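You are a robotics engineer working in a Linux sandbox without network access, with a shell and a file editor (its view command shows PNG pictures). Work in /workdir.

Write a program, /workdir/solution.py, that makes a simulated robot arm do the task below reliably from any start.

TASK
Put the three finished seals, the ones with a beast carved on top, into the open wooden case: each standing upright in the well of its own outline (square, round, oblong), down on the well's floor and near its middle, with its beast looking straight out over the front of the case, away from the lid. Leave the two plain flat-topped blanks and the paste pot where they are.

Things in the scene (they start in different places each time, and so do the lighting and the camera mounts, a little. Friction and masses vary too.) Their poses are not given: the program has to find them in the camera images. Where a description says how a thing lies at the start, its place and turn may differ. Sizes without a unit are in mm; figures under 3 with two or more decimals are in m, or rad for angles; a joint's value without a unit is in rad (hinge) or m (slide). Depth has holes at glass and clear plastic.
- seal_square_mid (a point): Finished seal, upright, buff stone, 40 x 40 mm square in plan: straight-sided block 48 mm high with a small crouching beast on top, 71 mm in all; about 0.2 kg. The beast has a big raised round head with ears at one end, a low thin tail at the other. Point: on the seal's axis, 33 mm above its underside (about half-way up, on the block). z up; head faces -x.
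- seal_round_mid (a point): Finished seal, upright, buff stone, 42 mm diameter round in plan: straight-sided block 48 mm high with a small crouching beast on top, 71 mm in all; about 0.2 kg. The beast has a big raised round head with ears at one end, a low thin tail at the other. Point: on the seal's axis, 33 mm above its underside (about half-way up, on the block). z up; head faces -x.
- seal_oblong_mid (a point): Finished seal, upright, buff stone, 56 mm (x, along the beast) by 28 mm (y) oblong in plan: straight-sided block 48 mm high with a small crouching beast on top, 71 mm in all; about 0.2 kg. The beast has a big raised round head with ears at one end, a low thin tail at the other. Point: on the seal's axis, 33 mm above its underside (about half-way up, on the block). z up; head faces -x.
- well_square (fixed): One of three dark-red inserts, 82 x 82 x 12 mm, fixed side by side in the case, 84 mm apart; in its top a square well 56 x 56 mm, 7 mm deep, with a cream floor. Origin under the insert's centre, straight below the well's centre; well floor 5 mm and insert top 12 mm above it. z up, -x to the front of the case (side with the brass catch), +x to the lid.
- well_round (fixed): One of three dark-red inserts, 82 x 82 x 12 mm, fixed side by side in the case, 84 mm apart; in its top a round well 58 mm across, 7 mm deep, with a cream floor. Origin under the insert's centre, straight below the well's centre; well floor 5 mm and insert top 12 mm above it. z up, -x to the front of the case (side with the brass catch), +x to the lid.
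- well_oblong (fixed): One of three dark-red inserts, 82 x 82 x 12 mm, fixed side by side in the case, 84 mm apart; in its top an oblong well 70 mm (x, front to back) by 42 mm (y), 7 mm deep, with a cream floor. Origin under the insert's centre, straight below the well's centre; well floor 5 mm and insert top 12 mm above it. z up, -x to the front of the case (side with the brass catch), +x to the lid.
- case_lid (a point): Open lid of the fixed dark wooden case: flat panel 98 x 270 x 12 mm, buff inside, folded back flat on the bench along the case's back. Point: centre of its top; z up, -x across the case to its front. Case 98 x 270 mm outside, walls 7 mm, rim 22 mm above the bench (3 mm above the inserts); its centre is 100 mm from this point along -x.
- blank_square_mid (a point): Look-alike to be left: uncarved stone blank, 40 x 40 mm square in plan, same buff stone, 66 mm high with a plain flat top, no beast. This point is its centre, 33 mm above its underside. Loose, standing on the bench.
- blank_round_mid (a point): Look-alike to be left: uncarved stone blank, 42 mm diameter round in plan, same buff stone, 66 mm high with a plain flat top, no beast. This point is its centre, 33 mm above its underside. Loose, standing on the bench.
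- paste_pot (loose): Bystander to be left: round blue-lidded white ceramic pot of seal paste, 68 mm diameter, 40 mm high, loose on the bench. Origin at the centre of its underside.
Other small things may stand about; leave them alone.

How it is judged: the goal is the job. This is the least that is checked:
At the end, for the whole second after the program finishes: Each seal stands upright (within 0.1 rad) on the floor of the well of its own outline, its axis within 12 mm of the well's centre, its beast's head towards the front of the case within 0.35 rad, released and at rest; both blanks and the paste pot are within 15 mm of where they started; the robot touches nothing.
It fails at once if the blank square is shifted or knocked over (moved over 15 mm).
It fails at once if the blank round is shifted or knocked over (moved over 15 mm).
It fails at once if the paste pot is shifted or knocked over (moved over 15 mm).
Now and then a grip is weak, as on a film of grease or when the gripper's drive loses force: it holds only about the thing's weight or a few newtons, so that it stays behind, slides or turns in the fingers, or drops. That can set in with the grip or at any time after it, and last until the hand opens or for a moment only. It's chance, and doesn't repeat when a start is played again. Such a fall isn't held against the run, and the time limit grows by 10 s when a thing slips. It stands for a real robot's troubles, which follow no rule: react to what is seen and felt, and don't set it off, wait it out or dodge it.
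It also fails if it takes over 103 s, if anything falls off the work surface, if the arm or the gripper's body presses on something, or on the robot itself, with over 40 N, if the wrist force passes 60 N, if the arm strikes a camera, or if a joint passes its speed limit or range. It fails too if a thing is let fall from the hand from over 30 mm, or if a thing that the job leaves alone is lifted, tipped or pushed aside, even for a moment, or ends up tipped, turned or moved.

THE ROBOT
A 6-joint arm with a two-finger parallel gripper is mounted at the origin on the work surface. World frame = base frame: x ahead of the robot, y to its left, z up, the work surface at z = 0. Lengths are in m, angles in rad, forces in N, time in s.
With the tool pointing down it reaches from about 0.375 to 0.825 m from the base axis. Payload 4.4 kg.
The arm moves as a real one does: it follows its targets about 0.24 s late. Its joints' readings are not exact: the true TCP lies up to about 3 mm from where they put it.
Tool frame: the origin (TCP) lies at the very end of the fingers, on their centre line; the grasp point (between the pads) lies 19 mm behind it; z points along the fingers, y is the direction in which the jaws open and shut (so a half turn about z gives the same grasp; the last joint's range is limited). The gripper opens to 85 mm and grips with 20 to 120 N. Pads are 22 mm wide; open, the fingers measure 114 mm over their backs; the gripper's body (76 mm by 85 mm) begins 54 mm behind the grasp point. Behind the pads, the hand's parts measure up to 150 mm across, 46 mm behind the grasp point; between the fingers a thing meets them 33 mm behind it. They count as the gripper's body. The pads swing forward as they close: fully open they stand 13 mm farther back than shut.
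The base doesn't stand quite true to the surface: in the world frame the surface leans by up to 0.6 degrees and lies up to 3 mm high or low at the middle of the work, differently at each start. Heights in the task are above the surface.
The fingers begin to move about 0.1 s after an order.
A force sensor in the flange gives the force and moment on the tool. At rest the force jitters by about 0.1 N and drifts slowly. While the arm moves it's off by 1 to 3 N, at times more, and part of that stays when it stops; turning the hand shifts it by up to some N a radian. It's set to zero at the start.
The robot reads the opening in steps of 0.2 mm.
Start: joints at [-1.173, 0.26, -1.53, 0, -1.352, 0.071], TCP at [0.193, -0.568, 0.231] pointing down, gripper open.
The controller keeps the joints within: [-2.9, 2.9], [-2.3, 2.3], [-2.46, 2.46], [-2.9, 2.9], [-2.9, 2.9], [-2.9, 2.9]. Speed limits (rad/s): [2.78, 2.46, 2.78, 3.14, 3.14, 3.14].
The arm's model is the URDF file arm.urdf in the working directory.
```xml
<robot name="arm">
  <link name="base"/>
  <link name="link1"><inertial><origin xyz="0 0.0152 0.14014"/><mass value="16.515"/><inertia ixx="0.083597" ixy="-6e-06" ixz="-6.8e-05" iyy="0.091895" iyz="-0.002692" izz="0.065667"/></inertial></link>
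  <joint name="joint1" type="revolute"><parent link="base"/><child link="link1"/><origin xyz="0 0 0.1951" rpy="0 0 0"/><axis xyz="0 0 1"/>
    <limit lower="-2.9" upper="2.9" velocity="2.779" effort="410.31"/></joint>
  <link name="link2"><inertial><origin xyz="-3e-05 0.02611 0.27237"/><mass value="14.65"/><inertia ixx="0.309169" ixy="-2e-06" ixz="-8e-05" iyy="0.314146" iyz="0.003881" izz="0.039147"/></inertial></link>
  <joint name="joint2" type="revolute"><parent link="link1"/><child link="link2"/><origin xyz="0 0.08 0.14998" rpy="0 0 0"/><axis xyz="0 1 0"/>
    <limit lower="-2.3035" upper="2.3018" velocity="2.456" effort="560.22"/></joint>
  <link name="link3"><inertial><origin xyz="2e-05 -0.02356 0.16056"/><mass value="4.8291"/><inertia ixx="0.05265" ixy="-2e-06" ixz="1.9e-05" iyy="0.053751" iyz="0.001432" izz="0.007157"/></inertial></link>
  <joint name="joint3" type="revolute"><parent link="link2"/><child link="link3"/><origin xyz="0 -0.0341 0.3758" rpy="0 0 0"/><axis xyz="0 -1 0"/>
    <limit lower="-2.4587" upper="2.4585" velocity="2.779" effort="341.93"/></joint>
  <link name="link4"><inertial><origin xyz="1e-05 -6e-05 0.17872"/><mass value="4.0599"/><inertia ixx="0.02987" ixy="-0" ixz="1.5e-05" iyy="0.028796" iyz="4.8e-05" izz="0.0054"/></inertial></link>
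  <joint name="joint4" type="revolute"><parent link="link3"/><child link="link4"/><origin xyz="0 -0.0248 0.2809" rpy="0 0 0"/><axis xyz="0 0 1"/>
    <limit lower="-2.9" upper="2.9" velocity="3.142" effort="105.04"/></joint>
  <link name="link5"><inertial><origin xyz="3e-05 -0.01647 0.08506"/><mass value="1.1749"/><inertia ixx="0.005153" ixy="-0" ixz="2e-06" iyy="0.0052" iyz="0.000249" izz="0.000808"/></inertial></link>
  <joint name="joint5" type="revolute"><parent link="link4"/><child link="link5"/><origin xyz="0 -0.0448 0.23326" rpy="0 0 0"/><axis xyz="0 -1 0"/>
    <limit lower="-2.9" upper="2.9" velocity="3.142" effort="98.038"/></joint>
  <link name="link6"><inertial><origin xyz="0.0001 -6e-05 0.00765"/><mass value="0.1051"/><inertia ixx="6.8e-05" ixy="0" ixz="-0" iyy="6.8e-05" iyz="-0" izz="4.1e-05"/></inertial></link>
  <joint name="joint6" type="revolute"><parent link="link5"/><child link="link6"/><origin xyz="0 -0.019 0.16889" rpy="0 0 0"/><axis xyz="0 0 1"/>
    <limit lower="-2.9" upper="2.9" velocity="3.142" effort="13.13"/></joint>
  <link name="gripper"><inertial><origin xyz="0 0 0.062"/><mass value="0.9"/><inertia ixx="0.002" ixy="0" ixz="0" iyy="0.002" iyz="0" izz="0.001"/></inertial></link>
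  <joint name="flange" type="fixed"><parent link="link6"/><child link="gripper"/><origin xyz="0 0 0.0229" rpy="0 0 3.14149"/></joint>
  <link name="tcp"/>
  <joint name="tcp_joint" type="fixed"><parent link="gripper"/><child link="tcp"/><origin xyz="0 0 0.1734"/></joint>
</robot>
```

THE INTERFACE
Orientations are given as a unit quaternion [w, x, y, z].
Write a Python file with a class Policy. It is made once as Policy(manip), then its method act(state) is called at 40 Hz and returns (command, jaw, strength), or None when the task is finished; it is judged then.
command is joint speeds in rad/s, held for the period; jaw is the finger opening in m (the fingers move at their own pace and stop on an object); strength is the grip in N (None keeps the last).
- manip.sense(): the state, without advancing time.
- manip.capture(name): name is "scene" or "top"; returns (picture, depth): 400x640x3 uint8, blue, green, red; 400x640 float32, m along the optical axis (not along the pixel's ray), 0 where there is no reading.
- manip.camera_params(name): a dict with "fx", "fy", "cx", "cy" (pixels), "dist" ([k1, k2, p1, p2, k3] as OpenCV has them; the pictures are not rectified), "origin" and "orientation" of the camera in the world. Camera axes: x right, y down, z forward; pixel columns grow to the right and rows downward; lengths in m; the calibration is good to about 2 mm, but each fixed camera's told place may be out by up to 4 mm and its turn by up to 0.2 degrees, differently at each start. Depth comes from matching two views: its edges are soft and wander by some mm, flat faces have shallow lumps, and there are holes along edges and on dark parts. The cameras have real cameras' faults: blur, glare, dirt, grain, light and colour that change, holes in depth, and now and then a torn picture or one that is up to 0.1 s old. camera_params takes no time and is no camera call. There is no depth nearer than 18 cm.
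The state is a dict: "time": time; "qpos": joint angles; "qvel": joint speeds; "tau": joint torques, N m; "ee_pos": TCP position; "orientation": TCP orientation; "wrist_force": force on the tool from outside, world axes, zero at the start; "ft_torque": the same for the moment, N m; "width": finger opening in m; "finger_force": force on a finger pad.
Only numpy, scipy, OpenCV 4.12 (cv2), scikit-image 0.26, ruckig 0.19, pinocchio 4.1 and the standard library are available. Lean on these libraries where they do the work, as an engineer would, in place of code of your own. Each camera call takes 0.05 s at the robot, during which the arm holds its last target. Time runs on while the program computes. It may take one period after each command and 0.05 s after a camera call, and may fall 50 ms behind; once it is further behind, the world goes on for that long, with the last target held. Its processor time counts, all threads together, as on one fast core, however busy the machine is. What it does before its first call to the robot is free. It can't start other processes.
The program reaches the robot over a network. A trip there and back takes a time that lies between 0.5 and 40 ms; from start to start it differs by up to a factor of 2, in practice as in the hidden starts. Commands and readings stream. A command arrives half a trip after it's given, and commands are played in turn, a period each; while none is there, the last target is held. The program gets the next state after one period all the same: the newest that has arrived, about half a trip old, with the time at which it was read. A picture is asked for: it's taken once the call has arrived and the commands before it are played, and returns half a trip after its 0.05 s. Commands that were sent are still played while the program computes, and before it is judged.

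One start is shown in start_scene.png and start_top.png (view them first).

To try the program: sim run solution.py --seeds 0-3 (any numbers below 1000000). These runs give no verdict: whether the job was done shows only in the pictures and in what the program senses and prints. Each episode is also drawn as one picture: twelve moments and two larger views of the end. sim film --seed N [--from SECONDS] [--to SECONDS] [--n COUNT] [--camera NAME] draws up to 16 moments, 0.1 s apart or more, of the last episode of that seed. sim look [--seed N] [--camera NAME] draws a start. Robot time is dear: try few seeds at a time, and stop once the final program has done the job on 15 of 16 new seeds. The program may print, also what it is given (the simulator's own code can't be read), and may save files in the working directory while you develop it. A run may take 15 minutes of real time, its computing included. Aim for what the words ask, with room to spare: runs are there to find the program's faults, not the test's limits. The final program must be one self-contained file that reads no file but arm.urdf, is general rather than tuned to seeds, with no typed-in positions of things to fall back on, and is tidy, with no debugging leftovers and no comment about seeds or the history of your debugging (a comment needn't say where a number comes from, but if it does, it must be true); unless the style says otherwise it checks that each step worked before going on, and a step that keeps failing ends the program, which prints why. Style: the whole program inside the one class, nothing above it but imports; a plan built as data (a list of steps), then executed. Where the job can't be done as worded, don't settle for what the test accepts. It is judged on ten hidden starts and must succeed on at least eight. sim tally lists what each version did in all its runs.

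```bash
cd /workdir; ls -la; sim --help; nproc; python3 --version
```

View /workdir/start_scene.png

View /workdir/start_top.png

```text
total 588
drwxr-xr-x  3 agent agent   4096 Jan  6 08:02 .
drwxr-xr-x 23 root  root    4096 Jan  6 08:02 ..
-rw-r--r--  1 agent agent   3039 Jan  1  1970 arm.urdf
drwxr-xr-x  2 agent agent   4096 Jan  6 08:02 pics
-rw-r--r--  1 agent agent 239657 Jan  1  1970 start_scene.png
-rw-r--r--  1 agent agent 343894 Jan  1  1970 start_top.png
usage: sim [-h] {run,look,film,tally} ...

positional arguments:
  {run,look,film,tally}

options:
  -h, --help            show this help message and exit
4
Python 3.13.15
```

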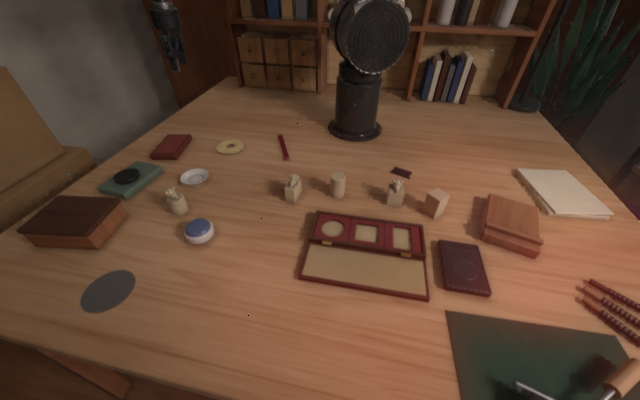

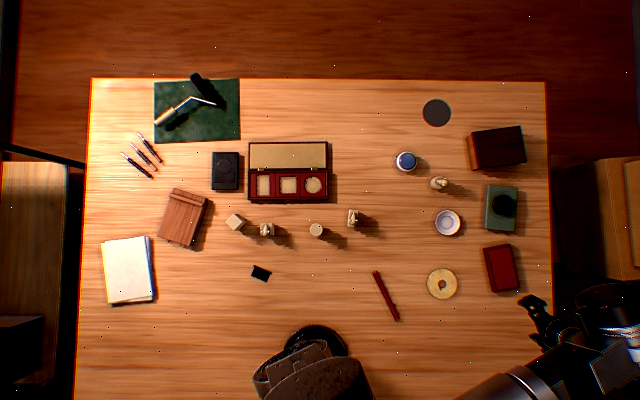

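```bash
cd /workdir; for c in run look film tally; do sim $c --help; done; ls pics; cat arm.urdf | head -5; sim tally
```

```bash
cd /workdir; for s in 1 2 3; do sim look --seed $s; done; ls pics
```

```text
usage: sim run [-h] [--seeds SEEDS] [--film] program

positional arguments:
  program

options:
  -h, --help     show this help message and exit
  --seeds SEEDS
  --film
usage: sim look [-h] [--seed SEED] [--camera CAMERA]

options:
  -h, --help       show this help message and exit
  --seed SEED
  --camera CAMERA
usage: sim film [-h] [--seed SEED] [--from START] [--to STOP] [--n N]
                [--camera CAMERA]

options:
  -h, --help       show this help message and exit
  --seed SEED
  --from START
  --to STOP
  --n N
  --camera CAMERA
usage: sim tally [-h] [program]

positional arguments:
  program

options:
  -h, --help  show this help message and exit
<robot name="arm">
  <link name="base"/>
  <link name="link1"><inertial><origin xyz="0 0.0152 0.14014"/><mass value="16.515"/><inertia ixx="0.083597" ixy="-6e-06" ixz="-6.8e-05" iyy="0.091895" iyz="-0.002692" izz="0.065667"/></inertial></link>
  <joint name="joint1" type="revolute"><parent link="base"/><child link="link1"/><origin xyz="0 0 0.1951" rpy="0 0 0"/><axis xyz="0 0 1"/>
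    <limit lower="-2.9" upper="2.9" velocity="2.779" effort="410.31"/></joint>
no runs yet
```

```text
picture: /workdir/pics/look_1.png
picture: /workdir/pics/look_2.png
picture: /workdir/pics/look_3.png
look_1.png
look_2.png
look_3.png
```

View /workdir/pics/look_1.png

View /workdir/pics/look_2.png

View /workdir/pics/look_3.png

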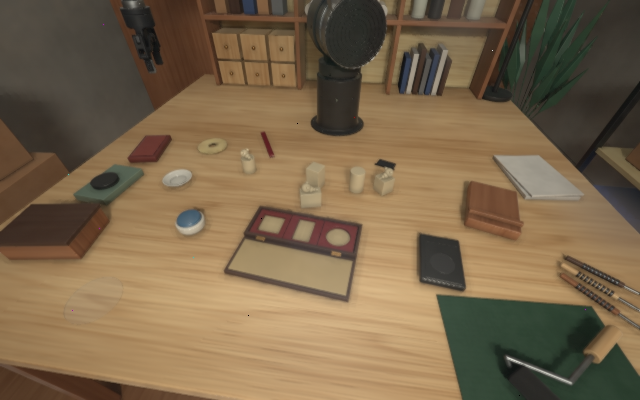

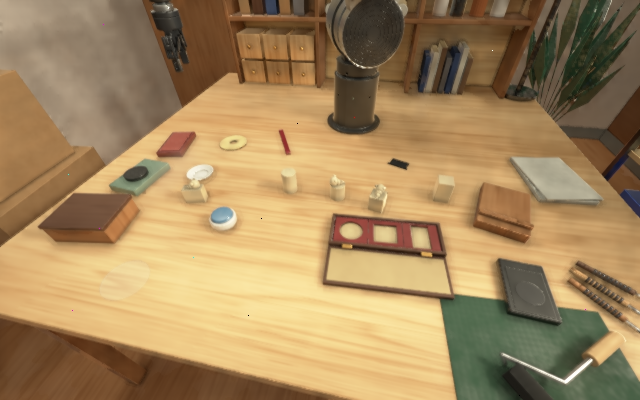

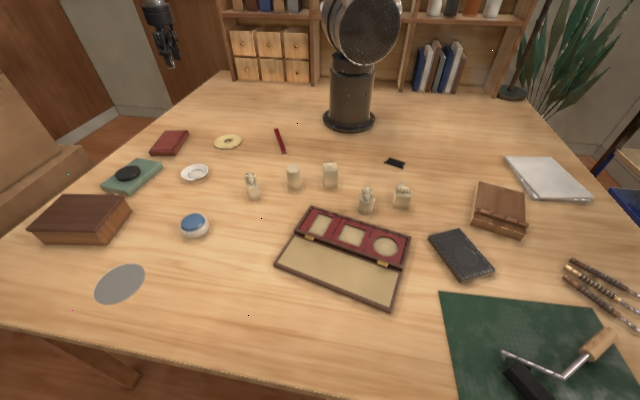

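```bash
cd /workdir; mkdir -p data dev; cat > dev/probe.py <<'E'
import numpy as np, pickle, time, os
class Policy:
    def __init__(s, manip): s.m=manip
    def act(s, st):
        d={'state':st}
        for n in ('top','scene'):
            d[n+'_p']=s.m.camera_params(n); d[n]=[]
        for i in range(10):
            for n in ('top','scene'):
                d[n].append(s.m.capture(n))
        print(st, d['top_p'], d['scene_p'], s.m.sense()['time'])
        k=len([f for f in os.listdir('/workdir/data') if f.startswith('p')])
        pickle.dump(d,open('/workdir/data/p%d_%d.pkl'%(k,os.getpid()),'wb'))
        return None
E
time sim run dev/probe.py --seeds 0-3; ls data pics
```

```text
seed 0: ran (2.93 s, 0.1 s of it while the program computed)
  peaks (forces smoothed over 0.04 s; joint_speed as a share of its limit): {'wrist_N': 0.02, 'joint_speed': 0.0}
  printed:
    {'time': 0.0, 'qpos': array([-1.17281241e+00,  2.60496445e-01, -1.53042147e+00,  8.16350023e-05,
           -1.35170138e+00,  7.12628105e-02]), 'qvel': array([ 0.00139358, -0.00082391, -0.00259324, -0.00124339, -0.00284581,
           -0.00037212]), 'tau': array([-1.63693746e-01, -7.21463808e+01,  3.60691783e+01, -1.33922546e+00,
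            1.34671542e-02,  1.72463732e-02]), 'ee_pos': array([ 0.19249078, -0.56795609,  0.23074051]), 'orientation': array([-3.02612209e-04,  8.12716691e-01, -5.82658833e-01, -4.16546957e-04]), 'wrist_force': array([0., 0., 0.]), 'ft_torque': array([-4.62620944e-05, -6.50922448e-04,  3.93749758e-04]), 'finger_force': 0.0, 'width': 0.085476} {'fx': 360.09444444444443, 'fy': 359.6388888888889, 'cx': 323.3777777777778, 'cy': 199.73888888888888, 'dist': array([-0.0562 ,  0.06441,  0.0006 ,  0.00081, -0.02084]), 'origin': array([ 0.41774256, -0.02861954,  1.18903243]), 'orientation': array([ 0.03746984, -0.70401371,  0.70831786, -0.035306  ])} {'fx': 275.22222222222223, 'fy': 275.22222222222223, 'cx': 319.5, 'cy': 199.5, 'dist': array([-0.0033,  0.0014,  0.    ,  0.    ,  0.    ]), 'origin': array([1.04207127, 0.08431686, 0.55268442]), 'orientation': array([-0.25313895,  0.58334161,  0.71140836, -0.29921795])} 1.625
seed 1: ran (2.79 s, 0.08 s of it while the program computed)
  peaks (forces smoothed over 0.04 s; joint_speed as a share of its limit): {'wrist_N': 0.02, 'joint_speed': 0.0}
  printed:
    {'time': 0.0, 'qpos': array([-1.17280118e+00,  2.60513693e-01, -1.53044519e+00,  6.23636222e-05,
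           -1.35169617e+00,  7.13087497e-02]), 'qvel': array([-0.00051957,  0.00055222, -0.00241297,  0.00017763,  0.00344105,
            0.00237992]), 'tau': array([ 4.48597267e-01, -7.24092896e+01,  3.60611888e+01, -1.29982942e+00,
            5.27971126e-02,  4.00885321e-02]), 'ee_pos': array([ 0.19248651, -0.56794633,  0.23071949]), 'orientation': array([-3.03942780e-04,  8.12707794e-01, -5.82671227e-01, -4.36710457e-04]), 'wrist_force': array([0., 0., 0.]), 'ft_torque': array([0.00754456, 0.00502942, 0.00284287]), 'finger_force': 0.0, 'width': 0.085476} {'fx': 360.09444444444443, 'fy': 359.6388888888889, 'cx': 323.3777777777778, 'cy': 199.73888888888888, 'dist': array([-0.0562 ,  0.06441,  0.0006 ,  0.00081, -0.02084]), 'origin': array([ 0.41252421, -0.01152052,  1.20992032]), 'orientation': array([ 0.03677084, -0.69897741,  0.71324666, -0.03684686])} {'fx': 275.22222222222223, 'fy': 275.22222222222223, 'cx': 319.5, 'cy': 199.5, 'dist': array([-0.0033,  0.0014,  0.    ,  0.    ,  0.    ]), 'origin': array([1.04812577, 0.06567274, 0.50862247]), 'orientation': array([-0.27305301,  0.59957881,  0.68694679, -0.30667804])} 1.4833
seed 2: ran (2.9 s, 0.07 s of it while the program computed)
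  peaks (forces smoothed over 0.04 s; joint_speed as a share of its limit): {'wrist_N': 0.03, 'joint_speed': 0.0}
  printed:
    {'time': 0.0, 'qpos': array([-1.17277030e+00,  2.60512607e-01, -1.53043459e+00,  8.03924815e-05,
           -1.35171570e+00,  7.13227219e-02]), 'qvel': array([-0.00095026, -0.00109872,  0.00168694,  0.00104693,  0.00211007,
           -0.00233551]), 'tau': array([-3.04066560e-01, -7.21963772e+01,  3.60729153e+01, -1.34762699e+00,
            2.19535307e-02, -3.10511758e-02]), 'ee_pos': array([ 0.19250912, -0.56793587,  0.23072434]), 'orientation': array([-3.13484426e-04,  8.12711574e-01, -5.82665950e-01, -4.35457977e-04]), 'wrist_force': array([0., 0., 0.]), 'ft_torque': array([-0.00011582,  0.00109606,  0.00082653]), 'finger_force': 0.0, 'width': 0.085476} {'fx': 360.09444444444443, 'fy': 359.6388888888889, 'cx': 323.3777777777778, 'cy': 199.73888888888888, 'dist': array([-0.0562 ,  0.06441,  0.0006 ,  0.00081, -0.02084]), 'origin': array([ 0.41004916, -0.0026791 ,  1.21142657]), 'orientation': array([-0.03166031,  0.71162948, -0.70038657,  0.04516378])} {'fx': 275.22222222222223, 'fy': 275.22222222222223, 'cx': 319.5, 'cy': 199.5, 'dist': array([-0.0033,  0.0014,  0.    ,  0.    ,  0.    ]), 'origin': array([1.06097399, 0.08820619, 0.53835437]), 'orientation': array([-0.24772311,  0.58044676,  0.70982263, -0.31283648])} 1.5917
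seed 3: ran (2.82 s, 0.17 s of it while the program computed)
  peaks (forces smoothed over 0.04 s; joint_speed as a share of its limit): {'wrist_N': 0.03, 'joint_speed': 0.0}
  printed:
    {'time': 0.0, 'qpos': array([-1.17278483e+00,  2.60513340e-01, -1.53045055e+00,  7.95930376e-05,
           -1.35167215e+00,  7.12997573e-02]), 'qvel': array([-0.00163671,  0.00139373,  0.00029517,  0.00181943, -0.00034077,
           -0.00179992]), 'tau': array([-5.48752207e-01, -7.28365658e+01,  3.59833559e+01, -1.31653430e+00,
            1.93814481e-02, -6.24029361e-03]), 'ee_pos': array([ 0.19250379, -0.56794635,  0.23071593]), 'orientation': array([-3.06131711e-04,  8.12714086e-01, -5.82662459e-01, -4.24213438e-04]), 'wrist_force': array([0., 0., 0.]), 'ft_torque': array([-0.00593941,  0.00093028,  0.00452777]), 'finger_force': 0.0, 'width': 0.085476} {'fx': 360.09444444444443, 'fy': 359.6388888888889, 'cx': 323.3777777777778, 'cy': 199.73888888888888, 'dist': array([-0.0562 ,  0.06441,  0.0006 ,  0.00081, -0.02084]), 'origin': array([ 0.41341722, -0.01468257,  1.2100204 ]), 'orientation': array([-0.03560276,  0.71444513, -0.69828788,  0.02635595])} {'fx': 275.22222222222223, 'fy': 275.22222222222223, 'cx': 319.5, 'cy': 199.5, 'dist': array([-0.0033,  0.0014,  0.    ,  0.    ,  0.    ]), 'origin': array([1.05513986, 0.0744918 , 0.54158621]), 'orientation': array([-0.25015615,  0.58942012,  0.70566371, -0.30338844])} 1.4333
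4 run
data:
p0_1169.pkl
p1_1172.pkl
p2_1170.pkl
p3_1165.pkl

pics:
look_1.png
look_2.png
look_3.png

real	0m40.590s
user	0m0.029s
sys	0m0.020s
```

```bash
cd /workdir; cat > dev/v.py <<'E'
import numpy as np, pickle, glob, cv2
from scipy.spatial.transform import Rotation as R
def load(f): return pickle.load(open(f,'rb'))
def cloud(p,dep):
    K=np.array([[p['fx'],0,p['cx']],[0,p['fy'],p['cy']],[0,0,1]])
    u,v=np.meshgrid(np.arange(640.),np.arange(400.))
    n=cv2.undistortPoints(np.stack([u,v],-1).reshape(-1,1,2),K,p['dist']).reshape(400,640,2)
    r=np.dstack([n,np.ones((400,640))])@R.from_quat(p['orientation'],scalar_first=True).as_matrix().T
    return p['origin']+r*dep[...,None]
if __name__=='__main__':
  for k,f in enumerate(sorted(glob.glob('data/p*.pkl'))[:2]):
    d=load(f); rows=[]
    for n,(x0,x1,y0,y1) in (('top',(200,470,130,260)),('scene',(170,440,150,280))):
        ims=np.array([a for a,b in d[n]]); ds=np.array([b for a,b in d[n]]); ds[ds==0]=np.nan
        row=[]
        for im,de in ((ims[0],ds[0]),(np.median(ims,0).astype(np.uint8),np.nanmedian(ds,0))):
            z=cloud(d[n+'_p'],de)[...,2]
            c=cv2.applyColorMap(np.clip((np.nan_to_num(z)+.01)/.09*255,0,255).astype(np.uint8),cv2.COLORMAP_TURBO); c[np.isnan(z)]=0
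            row.append(np.vstack([im[y0:y1,x0:x1],c[y0:y1,x0:x1]]))
        rows.append(np.hstack(row))
        cv2.imwrite(f'pics/d{k}{n}.png',cv2.resize(rows[-1],None,fx=3.5,fy=3.5,interpolation=cv2.INTER_NEAREST))
E
python3 dev/v.py 2>/dev/null; python3 -c "import matplotlib"
```

View /workdir/pics/d0top.png

View /workdir/pics/d0scene.png

```text
Traceback (most recent call last):
  File "<string>", line 1, in <module>
    import matplotlib
ModuleNotFoundError: No module named 'matplotlib'
```

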